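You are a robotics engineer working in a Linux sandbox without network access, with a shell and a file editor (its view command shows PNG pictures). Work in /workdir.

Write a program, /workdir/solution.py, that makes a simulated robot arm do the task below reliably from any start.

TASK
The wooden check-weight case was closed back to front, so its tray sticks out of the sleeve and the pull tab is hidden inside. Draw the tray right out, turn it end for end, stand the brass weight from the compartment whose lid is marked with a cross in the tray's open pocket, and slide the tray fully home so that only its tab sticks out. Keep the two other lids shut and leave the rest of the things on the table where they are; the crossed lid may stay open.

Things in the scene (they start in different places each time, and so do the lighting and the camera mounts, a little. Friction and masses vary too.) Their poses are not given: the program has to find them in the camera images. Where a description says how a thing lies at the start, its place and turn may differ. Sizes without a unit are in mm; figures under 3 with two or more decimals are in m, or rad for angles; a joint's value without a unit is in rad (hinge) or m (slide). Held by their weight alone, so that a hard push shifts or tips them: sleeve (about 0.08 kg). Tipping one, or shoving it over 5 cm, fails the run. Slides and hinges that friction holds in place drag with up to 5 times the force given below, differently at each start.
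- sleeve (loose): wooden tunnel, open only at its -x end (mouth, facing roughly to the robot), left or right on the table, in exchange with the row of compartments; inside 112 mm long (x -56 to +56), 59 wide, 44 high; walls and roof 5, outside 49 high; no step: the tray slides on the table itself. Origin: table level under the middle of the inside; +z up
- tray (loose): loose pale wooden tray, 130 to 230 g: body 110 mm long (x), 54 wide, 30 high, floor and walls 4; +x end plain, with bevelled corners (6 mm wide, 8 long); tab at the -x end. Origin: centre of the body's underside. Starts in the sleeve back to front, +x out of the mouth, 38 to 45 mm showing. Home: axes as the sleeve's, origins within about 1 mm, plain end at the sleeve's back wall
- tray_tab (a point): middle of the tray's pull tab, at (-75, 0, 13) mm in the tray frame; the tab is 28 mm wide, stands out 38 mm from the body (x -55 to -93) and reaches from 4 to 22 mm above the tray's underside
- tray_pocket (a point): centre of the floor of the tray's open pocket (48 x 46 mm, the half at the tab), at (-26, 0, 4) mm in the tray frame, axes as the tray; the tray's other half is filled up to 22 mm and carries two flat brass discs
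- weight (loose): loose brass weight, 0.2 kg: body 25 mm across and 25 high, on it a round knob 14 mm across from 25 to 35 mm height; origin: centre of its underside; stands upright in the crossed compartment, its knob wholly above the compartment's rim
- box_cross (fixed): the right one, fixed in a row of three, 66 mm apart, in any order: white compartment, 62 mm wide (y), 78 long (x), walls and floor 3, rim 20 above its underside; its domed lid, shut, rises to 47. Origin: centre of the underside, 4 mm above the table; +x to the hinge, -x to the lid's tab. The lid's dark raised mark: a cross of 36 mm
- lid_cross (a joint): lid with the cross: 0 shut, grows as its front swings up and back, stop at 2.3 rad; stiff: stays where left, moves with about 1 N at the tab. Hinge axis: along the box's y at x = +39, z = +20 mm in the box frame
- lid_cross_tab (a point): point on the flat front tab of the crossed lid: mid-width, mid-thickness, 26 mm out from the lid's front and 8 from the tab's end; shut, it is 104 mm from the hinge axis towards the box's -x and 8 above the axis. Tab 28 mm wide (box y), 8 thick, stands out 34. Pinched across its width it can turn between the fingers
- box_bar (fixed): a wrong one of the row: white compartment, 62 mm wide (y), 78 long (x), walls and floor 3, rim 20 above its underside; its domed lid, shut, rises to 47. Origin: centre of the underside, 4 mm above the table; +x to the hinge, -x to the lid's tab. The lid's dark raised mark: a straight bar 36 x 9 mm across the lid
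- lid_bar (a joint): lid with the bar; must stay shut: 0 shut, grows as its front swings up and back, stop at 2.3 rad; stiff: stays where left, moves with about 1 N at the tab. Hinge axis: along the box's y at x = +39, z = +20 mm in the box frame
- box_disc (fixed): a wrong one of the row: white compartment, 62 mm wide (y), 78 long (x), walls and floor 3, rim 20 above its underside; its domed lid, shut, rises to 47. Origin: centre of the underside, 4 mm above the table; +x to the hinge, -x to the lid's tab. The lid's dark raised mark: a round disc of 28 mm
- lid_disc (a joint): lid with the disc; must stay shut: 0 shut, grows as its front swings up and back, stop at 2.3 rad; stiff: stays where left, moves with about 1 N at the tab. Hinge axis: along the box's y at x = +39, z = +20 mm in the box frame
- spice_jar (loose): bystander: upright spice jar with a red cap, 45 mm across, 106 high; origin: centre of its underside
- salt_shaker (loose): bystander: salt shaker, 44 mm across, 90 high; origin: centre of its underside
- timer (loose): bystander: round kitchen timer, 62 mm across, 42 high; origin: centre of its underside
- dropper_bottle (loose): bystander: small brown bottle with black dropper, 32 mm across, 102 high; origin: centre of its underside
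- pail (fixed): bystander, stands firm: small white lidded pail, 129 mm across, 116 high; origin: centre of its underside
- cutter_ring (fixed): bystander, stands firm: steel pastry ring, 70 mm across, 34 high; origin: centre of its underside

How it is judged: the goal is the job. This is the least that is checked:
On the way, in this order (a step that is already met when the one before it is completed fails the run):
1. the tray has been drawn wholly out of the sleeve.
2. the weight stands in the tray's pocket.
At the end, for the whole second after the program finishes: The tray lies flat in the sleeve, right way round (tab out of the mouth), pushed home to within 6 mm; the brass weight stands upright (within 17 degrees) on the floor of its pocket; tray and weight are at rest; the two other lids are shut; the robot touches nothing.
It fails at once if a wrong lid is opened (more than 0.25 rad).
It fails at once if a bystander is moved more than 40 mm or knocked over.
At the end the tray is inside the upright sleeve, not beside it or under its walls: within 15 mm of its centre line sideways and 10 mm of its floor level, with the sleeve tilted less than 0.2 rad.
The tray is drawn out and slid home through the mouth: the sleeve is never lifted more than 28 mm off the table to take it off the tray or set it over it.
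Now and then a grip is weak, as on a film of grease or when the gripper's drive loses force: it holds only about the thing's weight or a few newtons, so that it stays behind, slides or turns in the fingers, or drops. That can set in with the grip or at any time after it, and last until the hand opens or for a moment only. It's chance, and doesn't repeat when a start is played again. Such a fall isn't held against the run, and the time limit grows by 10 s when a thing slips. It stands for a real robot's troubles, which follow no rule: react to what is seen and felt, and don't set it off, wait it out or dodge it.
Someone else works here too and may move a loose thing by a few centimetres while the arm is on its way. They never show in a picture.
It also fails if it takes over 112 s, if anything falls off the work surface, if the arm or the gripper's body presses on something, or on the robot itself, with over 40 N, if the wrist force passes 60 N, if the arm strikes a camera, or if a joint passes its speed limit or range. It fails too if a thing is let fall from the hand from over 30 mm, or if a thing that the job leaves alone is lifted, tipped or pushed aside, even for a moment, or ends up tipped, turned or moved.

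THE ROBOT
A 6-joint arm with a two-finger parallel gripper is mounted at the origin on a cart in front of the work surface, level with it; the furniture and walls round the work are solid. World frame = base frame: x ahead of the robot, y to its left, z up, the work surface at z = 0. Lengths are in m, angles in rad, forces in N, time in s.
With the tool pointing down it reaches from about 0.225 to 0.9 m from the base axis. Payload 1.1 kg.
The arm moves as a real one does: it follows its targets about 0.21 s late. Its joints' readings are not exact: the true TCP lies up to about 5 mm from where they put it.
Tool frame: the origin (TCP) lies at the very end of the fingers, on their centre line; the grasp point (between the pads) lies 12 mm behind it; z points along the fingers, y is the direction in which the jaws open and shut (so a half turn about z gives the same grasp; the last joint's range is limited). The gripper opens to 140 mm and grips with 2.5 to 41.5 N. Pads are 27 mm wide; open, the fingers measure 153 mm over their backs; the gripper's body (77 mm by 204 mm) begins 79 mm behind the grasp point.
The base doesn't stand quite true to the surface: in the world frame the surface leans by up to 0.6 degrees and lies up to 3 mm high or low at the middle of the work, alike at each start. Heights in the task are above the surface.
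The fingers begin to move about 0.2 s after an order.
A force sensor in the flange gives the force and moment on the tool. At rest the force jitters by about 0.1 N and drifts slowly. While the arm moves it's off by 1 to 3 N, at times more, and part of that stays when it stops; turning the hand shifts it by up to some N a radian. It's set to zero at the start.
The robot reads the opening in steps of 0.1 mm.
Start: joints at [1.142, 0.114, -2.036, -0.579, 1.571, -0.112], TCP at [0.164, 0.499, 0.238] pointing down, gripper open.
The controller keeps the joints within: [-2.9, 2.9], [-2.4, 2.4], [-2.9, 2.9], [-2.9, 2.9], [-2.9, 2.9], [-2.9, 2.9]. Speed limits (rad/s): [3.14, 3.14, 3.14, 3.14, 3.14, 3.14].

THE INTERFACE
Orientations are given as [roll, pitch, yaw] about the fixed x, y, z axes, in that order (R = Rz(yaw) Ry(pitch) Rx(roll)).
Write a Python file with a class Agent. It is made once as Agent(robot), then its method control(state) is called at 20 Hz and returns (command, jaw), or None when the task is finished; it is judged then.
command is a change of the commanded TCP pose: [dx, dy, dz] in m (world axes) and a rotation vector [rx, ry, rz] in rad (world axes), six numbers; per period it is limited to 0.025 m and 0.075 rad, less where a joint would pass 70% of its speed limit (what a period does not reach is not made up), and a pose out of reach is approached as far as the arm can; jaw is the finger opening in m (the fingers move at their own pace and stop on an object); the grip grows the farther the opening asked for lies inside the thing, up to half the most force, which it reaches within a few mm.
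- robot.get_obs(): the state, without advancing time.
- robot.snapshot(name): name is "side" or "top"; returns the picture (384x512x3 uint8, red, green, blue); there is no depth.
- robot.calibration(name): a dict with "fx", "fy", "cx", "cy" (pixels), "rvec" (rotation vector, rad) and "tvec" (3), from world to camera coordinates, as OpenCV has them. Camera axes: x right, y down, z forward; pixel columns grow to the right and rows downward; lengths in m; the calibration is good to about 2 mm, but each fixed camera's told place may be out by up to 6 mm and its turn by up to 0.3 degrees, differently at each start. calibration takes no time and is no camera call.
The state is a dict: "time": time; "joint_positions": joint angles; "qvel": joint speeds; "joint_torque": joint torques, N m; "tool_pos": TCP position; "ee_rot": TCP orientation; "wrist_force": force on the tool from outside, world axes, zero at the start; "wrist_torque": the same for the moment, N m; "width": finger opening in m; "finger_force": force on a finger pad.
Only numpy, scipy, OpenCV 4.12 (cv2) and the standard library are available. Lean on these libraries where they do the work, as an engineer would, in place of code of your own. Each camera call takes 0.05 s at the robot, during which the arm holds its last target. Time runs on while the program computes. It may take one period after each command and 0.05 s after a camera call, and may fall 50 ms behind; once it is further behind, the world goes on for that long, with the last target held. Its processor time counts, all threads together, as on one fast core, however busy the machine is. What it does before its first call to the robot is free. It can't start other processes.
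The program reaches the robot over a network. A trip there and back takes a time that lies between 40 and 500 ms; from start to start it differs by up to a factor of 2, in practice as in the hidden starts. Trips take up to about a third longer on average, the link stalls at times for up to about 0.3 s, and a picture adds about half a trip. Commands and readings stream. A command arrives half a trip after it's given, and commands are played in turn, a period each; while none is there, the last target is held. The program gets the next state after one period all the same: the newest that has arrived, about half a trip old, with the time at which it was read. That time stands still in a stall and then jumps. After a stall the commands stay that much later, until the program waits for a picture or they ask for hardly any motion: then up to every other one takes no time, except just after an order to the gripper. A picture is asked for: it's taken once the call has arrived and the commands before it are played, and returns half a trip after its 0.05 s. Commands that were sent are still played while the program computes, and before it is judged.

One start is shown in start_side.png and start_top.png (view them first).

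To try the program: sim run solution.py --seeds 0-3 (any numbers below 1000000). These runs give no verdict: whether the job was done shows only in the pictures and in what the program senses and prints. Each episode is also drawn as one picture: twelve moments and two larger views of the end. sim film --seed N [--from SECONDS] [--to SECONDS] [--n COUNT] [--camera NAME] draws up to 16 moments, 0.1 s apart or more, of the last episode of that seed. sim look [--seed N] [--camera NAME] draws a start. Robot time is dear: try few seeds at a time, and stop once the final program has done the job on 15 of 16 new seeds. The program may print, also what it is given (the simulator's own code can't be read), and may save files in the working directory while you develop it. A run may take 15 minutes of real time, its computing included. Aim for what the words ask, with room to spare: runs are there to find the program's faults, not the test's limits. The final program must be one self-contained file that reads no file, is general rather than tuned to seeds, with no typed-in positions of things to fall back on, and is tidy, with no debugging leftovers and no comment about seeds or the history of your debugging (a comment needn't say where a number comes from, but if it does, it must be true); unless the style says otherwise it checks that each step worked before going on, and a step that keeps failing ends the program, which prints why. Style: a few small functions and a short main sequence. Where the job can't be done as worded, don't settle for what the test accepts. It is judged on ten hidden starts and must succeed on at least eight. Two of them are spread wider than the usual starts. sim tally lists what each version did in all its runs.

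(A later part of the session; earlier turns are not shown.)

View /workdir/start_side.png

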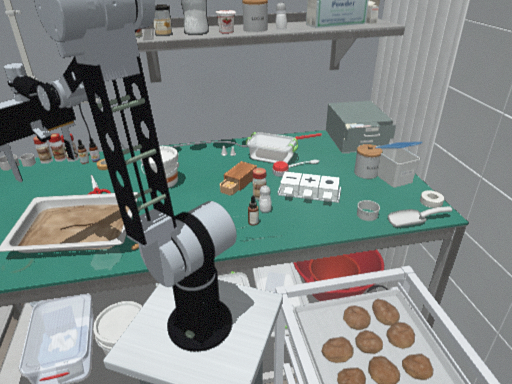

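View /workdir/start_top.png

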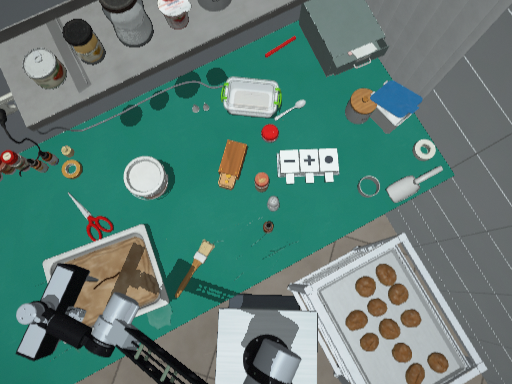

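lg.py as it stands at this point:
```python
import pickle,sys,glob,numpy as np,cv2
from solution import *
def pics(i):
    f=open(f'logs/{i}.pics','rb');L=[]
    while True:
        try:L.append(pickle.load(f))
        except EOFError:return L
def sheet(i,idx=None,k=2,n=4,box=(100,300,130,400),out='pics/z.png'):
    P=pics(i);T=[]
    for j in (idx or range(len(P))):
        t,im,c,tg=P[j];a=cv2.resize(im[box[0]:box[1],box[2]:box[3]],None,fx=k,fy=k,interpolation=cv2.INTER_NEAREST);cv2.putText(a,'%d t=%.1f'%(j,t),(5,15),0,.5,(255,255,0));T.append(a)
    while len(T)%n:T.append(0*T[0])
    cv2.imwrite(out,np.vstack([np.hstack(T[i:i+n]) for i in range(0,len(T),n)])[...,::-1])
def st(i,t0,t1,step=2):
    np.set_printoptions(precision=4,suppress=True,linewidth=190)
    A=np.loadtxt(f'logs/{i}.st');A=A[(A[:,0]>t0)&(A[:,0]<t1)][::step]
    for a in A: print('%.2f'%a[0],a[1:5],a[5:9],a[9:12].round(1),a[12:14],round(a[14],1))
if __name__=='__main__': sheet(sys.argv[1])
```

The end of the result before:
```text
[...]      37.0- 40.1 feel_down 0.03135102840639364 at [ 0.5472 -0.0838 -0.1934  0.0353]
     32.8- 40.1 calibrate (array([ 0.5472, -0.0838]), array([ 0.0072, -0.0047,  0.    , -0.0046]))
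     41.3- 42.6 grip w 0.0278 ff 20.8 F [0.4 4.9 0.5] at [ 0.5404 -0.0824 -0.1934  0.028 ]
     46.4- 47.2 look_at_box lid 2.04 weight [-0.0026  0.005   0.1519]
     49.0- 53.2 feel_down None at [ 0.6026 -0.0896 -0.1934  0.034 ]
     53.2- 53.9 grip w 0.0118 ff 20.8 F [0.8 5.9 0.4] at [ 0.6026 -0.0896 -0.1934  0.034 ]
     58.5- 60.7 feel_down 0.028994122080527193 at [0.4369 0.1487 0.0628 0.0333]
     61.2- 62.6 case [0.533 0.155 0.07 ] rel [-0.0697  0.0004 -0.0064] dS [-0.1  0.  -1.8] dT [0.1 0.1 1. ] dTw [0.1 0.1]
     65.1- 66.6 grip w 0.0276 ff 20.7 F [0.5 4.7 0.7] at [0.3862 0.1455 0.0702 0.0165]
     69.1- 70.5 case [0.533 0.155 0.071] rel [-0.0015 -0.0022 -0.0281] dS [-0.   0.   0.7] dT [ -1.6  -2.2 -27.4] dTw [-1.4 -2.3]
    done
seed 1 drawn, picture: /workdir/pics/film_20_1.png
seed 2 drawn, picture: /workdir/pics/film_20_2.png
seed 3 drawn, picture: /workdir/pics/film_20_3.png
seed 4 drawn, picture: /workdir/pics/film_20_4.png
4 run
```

View /workdir/pics/film_20_1.png

```bash
cd /workdir; python3 -c "
from lg import *
st('5982_2989',4,9,4);print();st('4905_2990',15.5,20.3,2);print();st('7414_2993',13.5,18.5,2)
T=[]
for i in ('4905_2990','5072_2991','7414_2993'):
    P=pics(i);v=View(*P[0][1:3]);s,_=find_case(v);u=v.project(np.r_[s[:2]-[.04,0],0]).astype(int)
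    T.append(np.hstack([cv2.resize(P[k][1][u[1]-35:u[1]+35,u[0]-22:u[0]+22],None,fx=9,fy=9,interpolation=0) for k in (7,-3,-1)]))
cv2.imwrite('pics/z.png',np.vstack(T)[...,::-1])
"
```

View /workdir/pics/z.png

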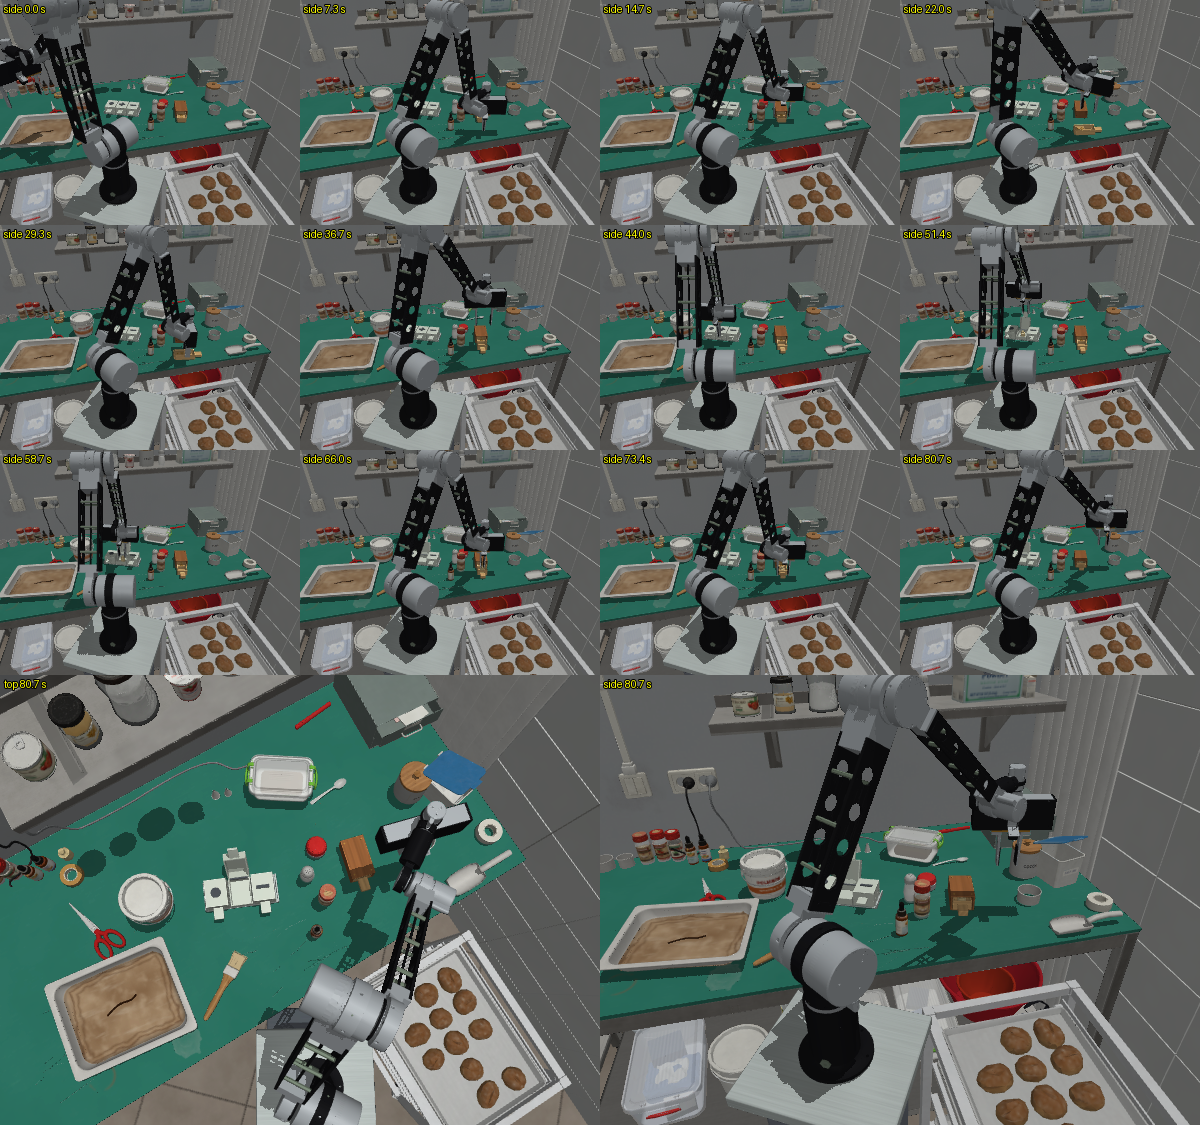

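```text
4.17 [0.4704 0.2261 0.25   0.029 ] [0.4709 0.2269 0.25   0.0308] [-1.4 -1.6  0.9] [0.     0.0004] 0.0
4.37 [0.4683 0.2245 0.25   0.0156] [0.4708 0.2269 0.25   0.0307] [-1.3 -1.7  0.9] [0.     0.0004] 0.0
4.56 [0.4668 0.2234 0.25   0.006 ] [0.4708 0.2268 0.2499 0.0291] [-1.2 -1.   1.3] [0.     0.0004] 0.0
4.78 [0.4668 0.2234 0.25   0.006 ] [0.4686 0.2252 0.2495 0.0167] [-0.5 -1.4 -0.4] [0.     0.0004] 0.0
4.97 [0.4668 0.2234 0.25   0.006 ] [0.4683 0.2251 0.2506 0.0094] [-4.2 -3.3  8.8] [0.     0.0004] 0.0
5.17 [0.4668 0.2234 0.25   0.006 ] [0.4693 0.2256 0.2511 0.0093] [-4.7 -3.8 11. ] [0.     0.0004] 0.0
5.37 [0.4668 0.2234 0.25   0.006 ] [0.4694 0.2257 0.2512 0.0093] [-4.9 -3.7 11.3] [0.     0.0004] 0.0
5.58 [0.4668 0.2234 0.25   0.006 ] [0.4695 0.2257 0.2512 0.0093] [-5.  -4.1 11.6] [0.     0.0004] 0.0
5.78 [0.4668 0.2234 0.25   0.006 ] [0.4695 0.2257 0.2512 0.0093] [-5.  -4.1 11.6] [0.     0.0004] 0.0
5.97 [0.4668 0.2234 0.25   0.006 ] [0.4695 0.2257 0.2512 0.0093] [-5.1 -4.1 11.7] [0.     0.0004] 0.0
6.17 [0.4668 0.2234 0.25   0.006 ] [0.4695 0.2257 0.2512 0.0093] [-5.  -4.1 11.7] [0.     0.0004] 0.0
6.38 [0.4668 0.2234 0.25   0.006 ] [0.4695 0.2257 0.2512 0.0093] [-5.  -4.  11.7] [0.     0.0004] 0.0
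6.57 [0.4668 0.2234 0.25   0.006 ] [0.4695 0.2257 0.2512 0.0093] [-5.  -3.8 11.5] [0.     0.0004] 0.0
6.78 [0.4668 0.2234 0.25   0.006 ] [0.4695 0.2257 0.2512 0.0093] [-5.1 -3.8 11.5] [0.     0.0004] 0.0
6.97 [0.4668 0.2234 0.25   0.006 ] [0.4695 0.2257 0.2512 0.0093] [-5.  -4.  11.6] [0.     0.0004] 0.0
7.17 [0.4668 0.2234 0.25   0.006 ] [0.4695 0.2257 0.2512 0.0093] [-4.9 -3.7 11.5] [0.     0.0004] 0.0
7.37 [0.4668 0.2234 0.25   0.006 ] [0.4695 0.2257 0.2512 0.0093] [-5.1 -3.9 11.6] [0.     0.0004] 0.0
7.57 [0.4668 0.2234 0.25   0.006 ] [0.4695 0.2257 0.2512 0.0093] [-5.1 -3.8 11.6] [0.     0.0004] 0.0
7.78 [0.4668 0.2234 0.25   0.006 ] [0.4695 0.2257 0.2512 0.0093] [-4.8 -3.8 11.5] [0.     0.0004] 0.0
7.97 [0.4668 0.2234 0.25   0.006 ] [0.4695 0.2257 0.2512 0.0093] [-4.9 -3.8 11.7] [0.     0.0004] 0.0
8.18 [0.4668 0.2234 0.25   0.006 ] [0.4695 0.2257 0.2512 0.0093] [-5.  -4.  11.5] [0.     0.0004] 0.0
8.37 [0.4668 0.2234 0.25   0.006 ] [0.4695 0.2257 0.2512 0.0093] [-5.  -3.7 11.6] [0.     0.0004] 0.0
8.57 [0.4668 0.2234 0.25   0.006 ] [0.4695 0.2257 0.2511 0.0093] [-4.9 -3.8 11.4] [0.     0.0004] 0.0
8.78 [0.4668 0.2234 0.25   0.006 ] [0.4695 0.2257 0.2512 0.0093] [-4.9 -3.9 11.7] [0.     0.0004] 0.0
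8.97 [0.4668 0.2234 0.25   0.006 ] [0.4695 0.2257 0.2512 0.0093] [-4.8 -4.  11.7] [0.     0.0004] 0.0

15.53 [ 0.5418 -0.1566  0.2654  0.0134] [ 0.5421 -0.1559  0.2654  0.0142] [-5.6 -0.6  0.1] [0.046 0.076] 0.0
15.62 [ 0.5418 -0.1566  0.2654  0.0134] [ 0.5421 -0.1559  0.2654  0.0142] [-5.5 -0.7  0.1] [0.046 0.076] 0.0
15.72 [ 0.5418 -0.1566  0.2654  0.0134] [ 0.5421 -0.1559  0.2654  0.0142] [-5.4 -0.7  0. ] [0.046 0.07 ] 0.0
15.82 [ 0.5418 -0.1566  0.2654  0.0134] [ 0.5421 -0.1559  0.2653  0.0142] [-5.5 -0.8  0.3] [0.046  0.0539] 20.8
15.92 [ 0.5418 -0.1566  0.2654  0.0134] [ 0.5421 -0.1559  0.2653  0.0142] [-5.6 -0.7  0.2] [0.046  0.0539] 20.7
16.02 [ 0.5418 -0.1566  0.2654  0.0139] [ 0.5421 -0.1559  0.2653  0.0142] [-5.6 -0.9  0.2] [0.046  0.0539] 16.6
16.11 [ 0.5418 -0.1566  0.2654  0.0166] [ 0.5421 -0.1559  0.2653  0.0142] [-5.7 -1.1  0.1] [0.046 0.054] 10.1
16.21 [ 0.5418 -0.1566  0.2654  0.0198] [ 0.5421 -0.1559  0.2653  0.0142] [-5.7 -1.   0. ] [0.046 0.054] 10.0
16.32 [ 0.5418 -0.1566  0.2654  0.0214] [ 0.5421 -0.1559  0.2653  0.0142] [-5.6 -0.7  0.1] [0.046 0.054] 10.0
16.42 [ 0.5402 -0.1575  0.2654  0.0214] [ 0.5421 -0.1559  0.2653  0.0142] [-5.5 -0.7  0. ] [0.046 0.054] 10.0
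16.52 [ 0.535  -0.159   0.2654  0.0214] [ 0.5419 -0.1558  0.2653  0.0147] [-5.9 -0.8 -1. ] [0.046  0.0539] 10.0
16.62 [ 0.5275 -0.161   0.2654  0.0214] [ 0.5417 -0.1557  0.2653  0.017 ] [-5.3 -0.1 -0.7] [0.046  0.0539] 10.0
16.72 [ 0.5201 -0.163   0.2654  0.0214] [ 0.5419 -0.1558  0.2653  0.0198] [-5.9 -0.3 -0.6] [0.046  0.0539] 10.0
16.82 [ 0.5126 -0.1651  0.2654  0.0214] [ 0.5418 -0.1558  0.2661  0.0214] [-5.2 -0.6 -0.8] [0.046  0.0537] 10.0
16.89 [ 0.5051 -0.1671  0.2654  0.0214] [ 0.54   -0.1561  0.2669  0.0217] [-4.3 -0.5 -0.6] [0.046  0.0536] 10.0
17.01 [ 0.4976 -0.1691  0.2654  0.0214] [ 0.5341 -0.1578  0.2668  0.0218] [-4.6 -0.6 -0.5] [0.046  0.0536] 10.0
17.12 [ 0.4902 -0.1711  0.2654  0.0214] [ 0.5268 -0.16    0.2661  0.0219] [-4.7 -0.2 -0.9] [0.046  0.0536] 10.0
17.22 [ 0.4827 -0.1732  0.2654  0.0214] [ 0.5197 -0.1623  0.2656  0.022 ] [-4.8 -0.1 -1.1] [0.046  0.0536] 10.0
17.31 [ 0.4753 -0.1752  0.2654  0.0214] [ 0.5131 -0.1643  0.2653  0.0221] [-4.2 -0.6 -1.6] [0.046  0.0534] 10.0
17.42 [ 0.4678 -0.1772  0.2654  0.0214] [ 0.5051 -0.1666  0.2652  0.0221] [-4.9 -0.5 -1. ] [0.046  0.0534] 10.0
17.52 [ 0.4603 -0.1793  0.2654  0.0214] [ 0.4977 -0.1686  0.2652  0.0221] [-4.4 -0.5 -0.9] [0.046  0.0534] 10.0
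17.62 [ 0.4528 -0.1813  0.2654  0.0214] [ 0.4903 -0.1706  0.2652  0.0221] [-5.2  0.  -1. ] [0.046  0.0533] 10.0
17.72 [ 0.4454 -0.1833  0.2654  0.0214] [ 0.4828 -0.1727  0.2653  0.0221] [-4.3  0.6 -0.9] [0.046  0.0533] 10.0
17.82 [ 0.4379 -0.1853  0.2654  0.0214] [ 0.4754 -0.1747  0.2653  0.0221] [-4.7 -0.2 -1.1] [0.046  0.0533] 10.0
17.90 [ 0.4327 -0.1868  0.2654  0.0214] [ 0.4692 -0.1764  0.2654  0.0221] [-4.4 -0.1 -0.6] [0.046  0.0533] 10.0
18.02 [ 0.4304 -0.1874  0.2654  0.0214] [ 0.4608 -0.1789  0.2655  0.0224] [-4.4 -0.   1.9] [0.046 0.053] 10.0
18.11 [ 0.4292 -0.1861  0.2244  0.0214] [ 0.4541 -0.1808  0.2655  0.0225] [-3.7 -0.4  0.9] [0.046  0.0526] 10.0
18.22 [ 0.4264 -0.1832  0.1288  0.0214] [ 0.446  -0.183   0.2654  0.0224] [-4.5 -0.8  1.7] [0.046  0.0527] 10.1
18.31 [ 0.4232 -0.1789 -0.0078  0.0214] [ 0.4399 -0.1845  0.2651  0.0224] [-4.4 -0.6  1.1] [0.046  0.0527] 10.0
18.42 [ 0.421  -0.1747 -0.1444  0.0214] [ 0.4348 -0.1858  0.2631  0.0224] [-4.8 -0.5  1.6] [0.046  0.0527] 10.0
18.52 [ 0.4197 -0.1705 -0.281   0.0214] [ 0.4321 -0.1859  0.2439  0.0224] [-4.6 -0.2  2.1] [0.046  0.0527] 10.0
18.61 [ 0.4193 -0.1666 -0.4176  0.0214] [ 0.4298 -0.1848  0.1945  0.0223] [-4.6  0.2  2. ] [0.046  0.0529] 10.0
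18.72 [ 0.4197 -0.1631 -0.5542  0.0214] [ 0.4265 -0.1825  0.0931  0.0223] [-5.5 -1.6  1.8] [0.046  0.0529] 10.0
18.82 [ 0.4209 -0.1601 -0.6908  0.0214] [ 0.4238 -0.179  -0.0243  0.0224] [-6.7 -0.6  2.2] [0.046  0.0529] 10.0
18.93 [ 0.4228 -0.1577 -0.8274  0.0214] [ 0.4217 -0.1748 -0.1635  0.0224] [-7.1  0.4  2.8] [0.046  0.0529] 10.0
19.02 [ 0.4253 -0.156  -0.9639  0.0214] [ 0.4205 -0.1709 -0.2968  0.0225] [-8.   1.1  2.5] [0.046  0.0529] 10.0
19.12 [ 0.4283 -0.155  -1.1005  0.0214] [ 0.4202 -0.1675 -0.4207  0.0225] [-8.7  1.1  2.3] [0.046  0.0529] 10.0
19.22 [ 0.4314 -0.1548 -1.2235  0.0214] [ 0.4206 -0.1641 -0.5567  0.0225] [-8.3  1.9  3.2] [0.046  0.0529] 10.0
19.31 [ 0.4332 -0.1549 -1.2918  0.0214] [ 0.4216 -0.1614 -0.6817  0.0226] [-8.3  2.5  3.4] [0.046  0.0529] 10.1
19.41 [ 0.4336 -0.1549 -1.3054  0.0209] [ 0.4229 -0.1588 -0.8181  0.0227] [-9.3  3.   2.1] [0.046  0.0529] 9.6
19.52 [ 0.4336 -0.1549 -1.3054  0.0189] [ 0.4256 -0.1568 -0.9658  0.0231] [-10.7   7.6  10.5] [0.046  0.0517] 11.3
19.62 [ 0.4336 -0.1549 -1.3054  0.0189] [ 0.4298 -0.1572 -1.1041  0.0244] [-10.8   5.    8.8] [0.0644 0.0467] 4.5
19.72 [ 0.4336 -0.1549 -1.3054  0.0189] [ 0.432  -0.1568 -1.195   0.0244] [-10.7   5.7   9.1] [0.0644 0.0461] 4.7
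19.82 [ 0.4336 -0.1549 -1.3054  0.0189] [ 0.4338 -0.1568 -1.2557  0.0244] [-10.5   6.   12.7] [0.0644 0.0461] 6.4
19.92 [ 0.4336 -0.1549 -1.3054  0.0189] [ 0.4352 -0.1571 -1.2851  0.0244] [-13.    7.8  22.6] [0.0644 0.0461] 11.2
20.02 [ 0.4336 -0.1549 -1.3054  0.0189] [ 0.4362 -0.1573 -1.2987  0.0244] [-12.3   8.7  24. ] [0.0644 0.0464] 12.2
20.11 [ 0.4336 -0.1549 -1.3054  0.0218] [ 0.4373 -0.1573 -1.3028  0.0243] [-8.8  6.7 14.7] [0.0644 0.0576] 7.5
20.21 [ 0.4336 -0.1549 -1.3054  0.0362] [ 0.4367 -0.1575 -1.3053  0.0236] [-10.9   6.1  15.6] [0.0644 0.0635] 7.8

13.54 [ 0.4636  0.174  -0.2527  0.0155] [ 0.4641  0.1748 -0.2527  0.0165] [1.4 6.5 0.4] [0.046 0.076] 0.0
13.63 [ 0.4636  0.174  -0.2527  0.0155] [ 0.4639  0.1747 -0.2527  0.0164] [1.4 6.5 0.7] [0.046 0.076] 0.0
13.73 [ 0.4636  0.174  -0.2527  0.0155] [ 0.4639  0.1747 -0.2527  0.0163] [1.5 6.6 0.6] [0.046 0.076] 0.0
13.83 [ 0.4636  0.174  -0.2527  0.0155] [ 0.4639  0.1747 -0.2527  0.0163] [1.5 6.7 0.7] [0.046  0.0687] 0.0
13.94 [ 0.4636  0.174  -0.2527  0.0155] [ 0.4638  0.1748 -0.2527  0.0163] [1.8 6.5 0.5] [0.046  0.0539] 20.8
14.03 [ 0.4636  0.174  -0.2527  0.0155] [ 0.4638  0.1748 -0.2528  0.0163] [1.6 6.5 0.6] [0.046  0.0539] 20.8
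14.14 [ 0.4636  0.174  -0.2527  0.0161] [ 0.4638  0.1747 -0.2528  0.0163] [1.8 6.3 0.7] [0.046 0.054] 9.9
14.24 [ 0.4636  0.174  -0.2527  0.0187] [ 0.4639  0.1747 -0.2528  0.0163] [1.7 6.2 0.5] [0.046 0.054] 7.8
14.33 [ 0.4636  0.174  -0.2527  0.022 ] [ 0.4639  0.1748 -0.2528  0.0163] [1.8 6.2 0.3] [0.046 0.054] 7.8
14.44 [ 0.4636  0.174  -0.2527  0.0236] [ 0.4639  0.1747 -0.2528  0.0163] [1.9 6.2 0.5] [0.046 0.054] 7.8
14.54 [ 0.4635  0.1716 -0.222   0.0236] [ 0.4637  0.1747 -0.2528  0.0166] [ 1.6  6.4 -0.2] [0.046 0.054] 7.8
14.63 [ 0.4633  0.1661 -0.1504  0.0236] [ 0.4636  0.1747 -0.2528  0.0185] [ 1.8  6.6 -0.1] [0.046 0.054] 7.8
14.72 [ 0.4631  0.1582 -0.048   0.0236] [ 0.4636  0.1747 -0.2528  0.021 ] [ 1.4  6.  -1. ] [0.046  0.0539] 7.8
14.83 [0.4628 0.1502 0.0543 0.0236] [ 0.4639  0.1746 -0.243   0.0232] [ 1.1  6.  -0.4] [0.046  0.0539] 7.8
14.94 [0.4625 0.1423 0.1567 0.0236] [ 0.464   0.1724 -0.2063  0.0241] [ 1.2  6.1 -1.3] [0.046  0.0537] 7.8
15.03 [0.4608 0.1427 0.1472 0.0236] [ 0.4635  0.1679 -0.1484  0.0241] [ 1.3  6.3 -0.7] [0.046  0.0537] 7.8
15.14 [0.4529 0.1416 0.1472 0.0236] [ 0.4631  0.1608 -0.0579  0.0241] [ 1.1  6.5 -1.9] [0.046  0.0537] 7.8
15.23 [0.4451 0.1404 0.1472 0.0236] [0.4628 0.154  0.0276 0.0241] [ 1.   5.  -0.7] [0.046  0.0537] 7.8
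15.34 [0.4372 0.1393 0.1472 0.0236] [0.4623 0.1475 0.1021 0.0241] [ 1.4  4.8 -0.3] [0.046  0.0537] 7.8
15.43 [0.4294 0.1381 0.1472 0.0236] [0.46   0.1451 0.1282 0.0243] [ 1.3  5.1 -0.1] [0.046  0.0537] 7.8
15.54 [0.4215 0.1369 0.1472 0.0236] [0.4538 0.1433 0.1409 0.0243] [ 1.3  4.3 -0.3] [0.046  0.0537] 7.8
15.63 [0.4137 0.1358 0.1472 0.0236] [0.4472 0.142  0.1451 0.0243] [0.9 4.6 0.1] [0.046  0.0537] 7.8
15.74 [0.4058 0.1346 0.1472 0.0236] [0.439  0.1405 0.1467 0.0243] [ 0.8  4.9 -0.8] [0.046  0.0537] 7.8
15.83 [0.398  0.1334 0.1472 0.0236] [0.432  0.1392 0.1469 0.0243] [ 0.1  5.2 -0.3] [0.046  0.0537] 7.8
15.94 [0.3901 0.1323 0.1472 0.0236] [0.4236 0.1377 0.1469 0.0242] [ 1.   5.1 -0.8] [0.046  0.0537] 7.8
15.98 [0.3823 0.1311 0.1472 0.0236] [0.4204 0.1371 0.1469 0.0242] [ 0.4  4.7 -1.3] [0.046  0.0537] 7.8
16.14 [0.3744 0.1299 0.1472 0.0236] [0.4081 0.135  0.1463 0.0242] [ 0.4  4.8 -0.5] [0.046  0.0537] 7.8
16.24 [0.3666 0.1288 0.1472 0.0236] [0.4007 0.134  0.1465 0.0242] [-0.   4.7 -0.5] [0.046  0.0537] 7.8
16.34 [0.3587 0.1276 0.1472 0.0236] [0.3944 0.1333 0.1467 0.0243] [ 0.8  4.7 -0.9] [0.046  0.0537] 7.8
16.43 [0.3509 0.1264 0.1472 0.0236] [0.388  0.1324 0.147  0.0243] [ 0.8  5.2 -0.1] [0.046  0.0537] 7.8
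16.53 [0.3454 0.1256 0.1472 0.0236] [0.3803 0.1314 0.1472 0.0243] [ 1.3  4.7 -0.8] [0.046  0.0537] 7.8
16.63 [0.343  0.1253 0.1472 0.0236] [0.3725 0.1303 0.1472 0.0242] [ 1.5  4.4 -0.7] [0.046  0.0537] 7.8
16.73 [0.3418 0.1211 0.1882 0.0236] [0.3654 0.1292 0.1473 0.0242] [ 1.1  4.8 -1.2] [0.046  0.0537] 7.8
16.83 [0.3391 0.1115 0.2838 0.0236] [0.357  0.128  0.1473 0.0242] [0.1 4.9 0.1] [0.046  0.0537] 7.8
16.94 [0.3361 0.0981 0.4204 0.0236] [0.3501 0.127  0.1473 0.0242] [0.5 5.2 0. ] [0.046  0.0537] 7.8
17.04 [0.3341 0.0851 0.557  0.0236] [0.3461 0.1262 0.1532 0.0242] [ 0.9  5.8 -0.1] [0.046  0.0537] 7.8
17.14 [0.3328 0.0726 0.6936 0.0236] [0.3436 0.1236 0.1853 0.0243] [ 0.4  5.4 -0.5] [0.046  0.0537] 7.8
17.23 [0.3324 0.0607 0.8302 0.0236] [0.3413 0.1176 0.2482 0.0243] [ 0.8  5.1 -0.2] [0.046  0.0536] 7.8
17.34 [0.3326 0.0496 0.9668 0.0236] [0.3385 0.1065 0.3585 0.0243] [0.6 5.3 0.5] [0.046  0.0536] 7.8
17.44 [0.3334 0.0393 1.1034 0.0236] [0.3362 0.0945 0.4798 0.0243] [ 0.3  4.2 -0.3] [0.046  0.0536] 7.8
17.54 [0.3347 0.0299 1.24   0.0236] [0.3346 0.0823 0.6096 0.0244] [-0.5  4.  -0.1] [0.046  0.0534] 7.8
17.63 [0.3363 0.0215 1.3766 0.0236] [0.3338 0.0712 0.732  0.0245] [-0.4  1.4 -0.3] [0.046  0.0533] 7.8
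17.73 [0.338  0.014  1.5132 0.0236] [0.334  0.0598 0.8672 0.0249] [-0.1  1.9  7.1] [0.046  0.0523] 10.2
17.84 [0.338  0.014  1.5132 0.0236] [0.3363 0.0489 1.0151 0.026 ] [-0.7  3.1 12. ] [0.0655 0.0472] 6.1
17.94 [0.338  0.014  1.5132 0.0236] [0.3374 0.0388 1.1515 0.026 ] [0.7 3.5 9.2] [0.0655 0.0462] 4.9
18.02 [0.338  0.014  1.5132 0.0236] [0.3382 0.0311 1.2651 0.026 ] [0.9 2.2 8.6] [0.0655 0.0461] 3.8
18.14 [0.338  0.014  1.5132 0.0236] [0.339  0.0223 1.4009 0.0259] [1.  1.7 9.3] [0.0655 0.0461] 4.6
18.23 [0.338  0.014  1.5132 0.0236] [0.3394 0.0186 1.4601 0.0258] [0.  1.1 8.5] [0.0655 0.0477] 4.6
18.33 [0.338  0.014  1.5132 0.0264] [0.3391 0.0169 1.4916 0.0256] [0.9 0.7 5.5] [0.0655 0.0618] 3.1
18.44 [0.338  0.014  1.5132 0.0405] [0.339  0.0162 1.5062 0.0254] [0.5 0.8 5.9] [0.0655 0.0651] 2.7
```

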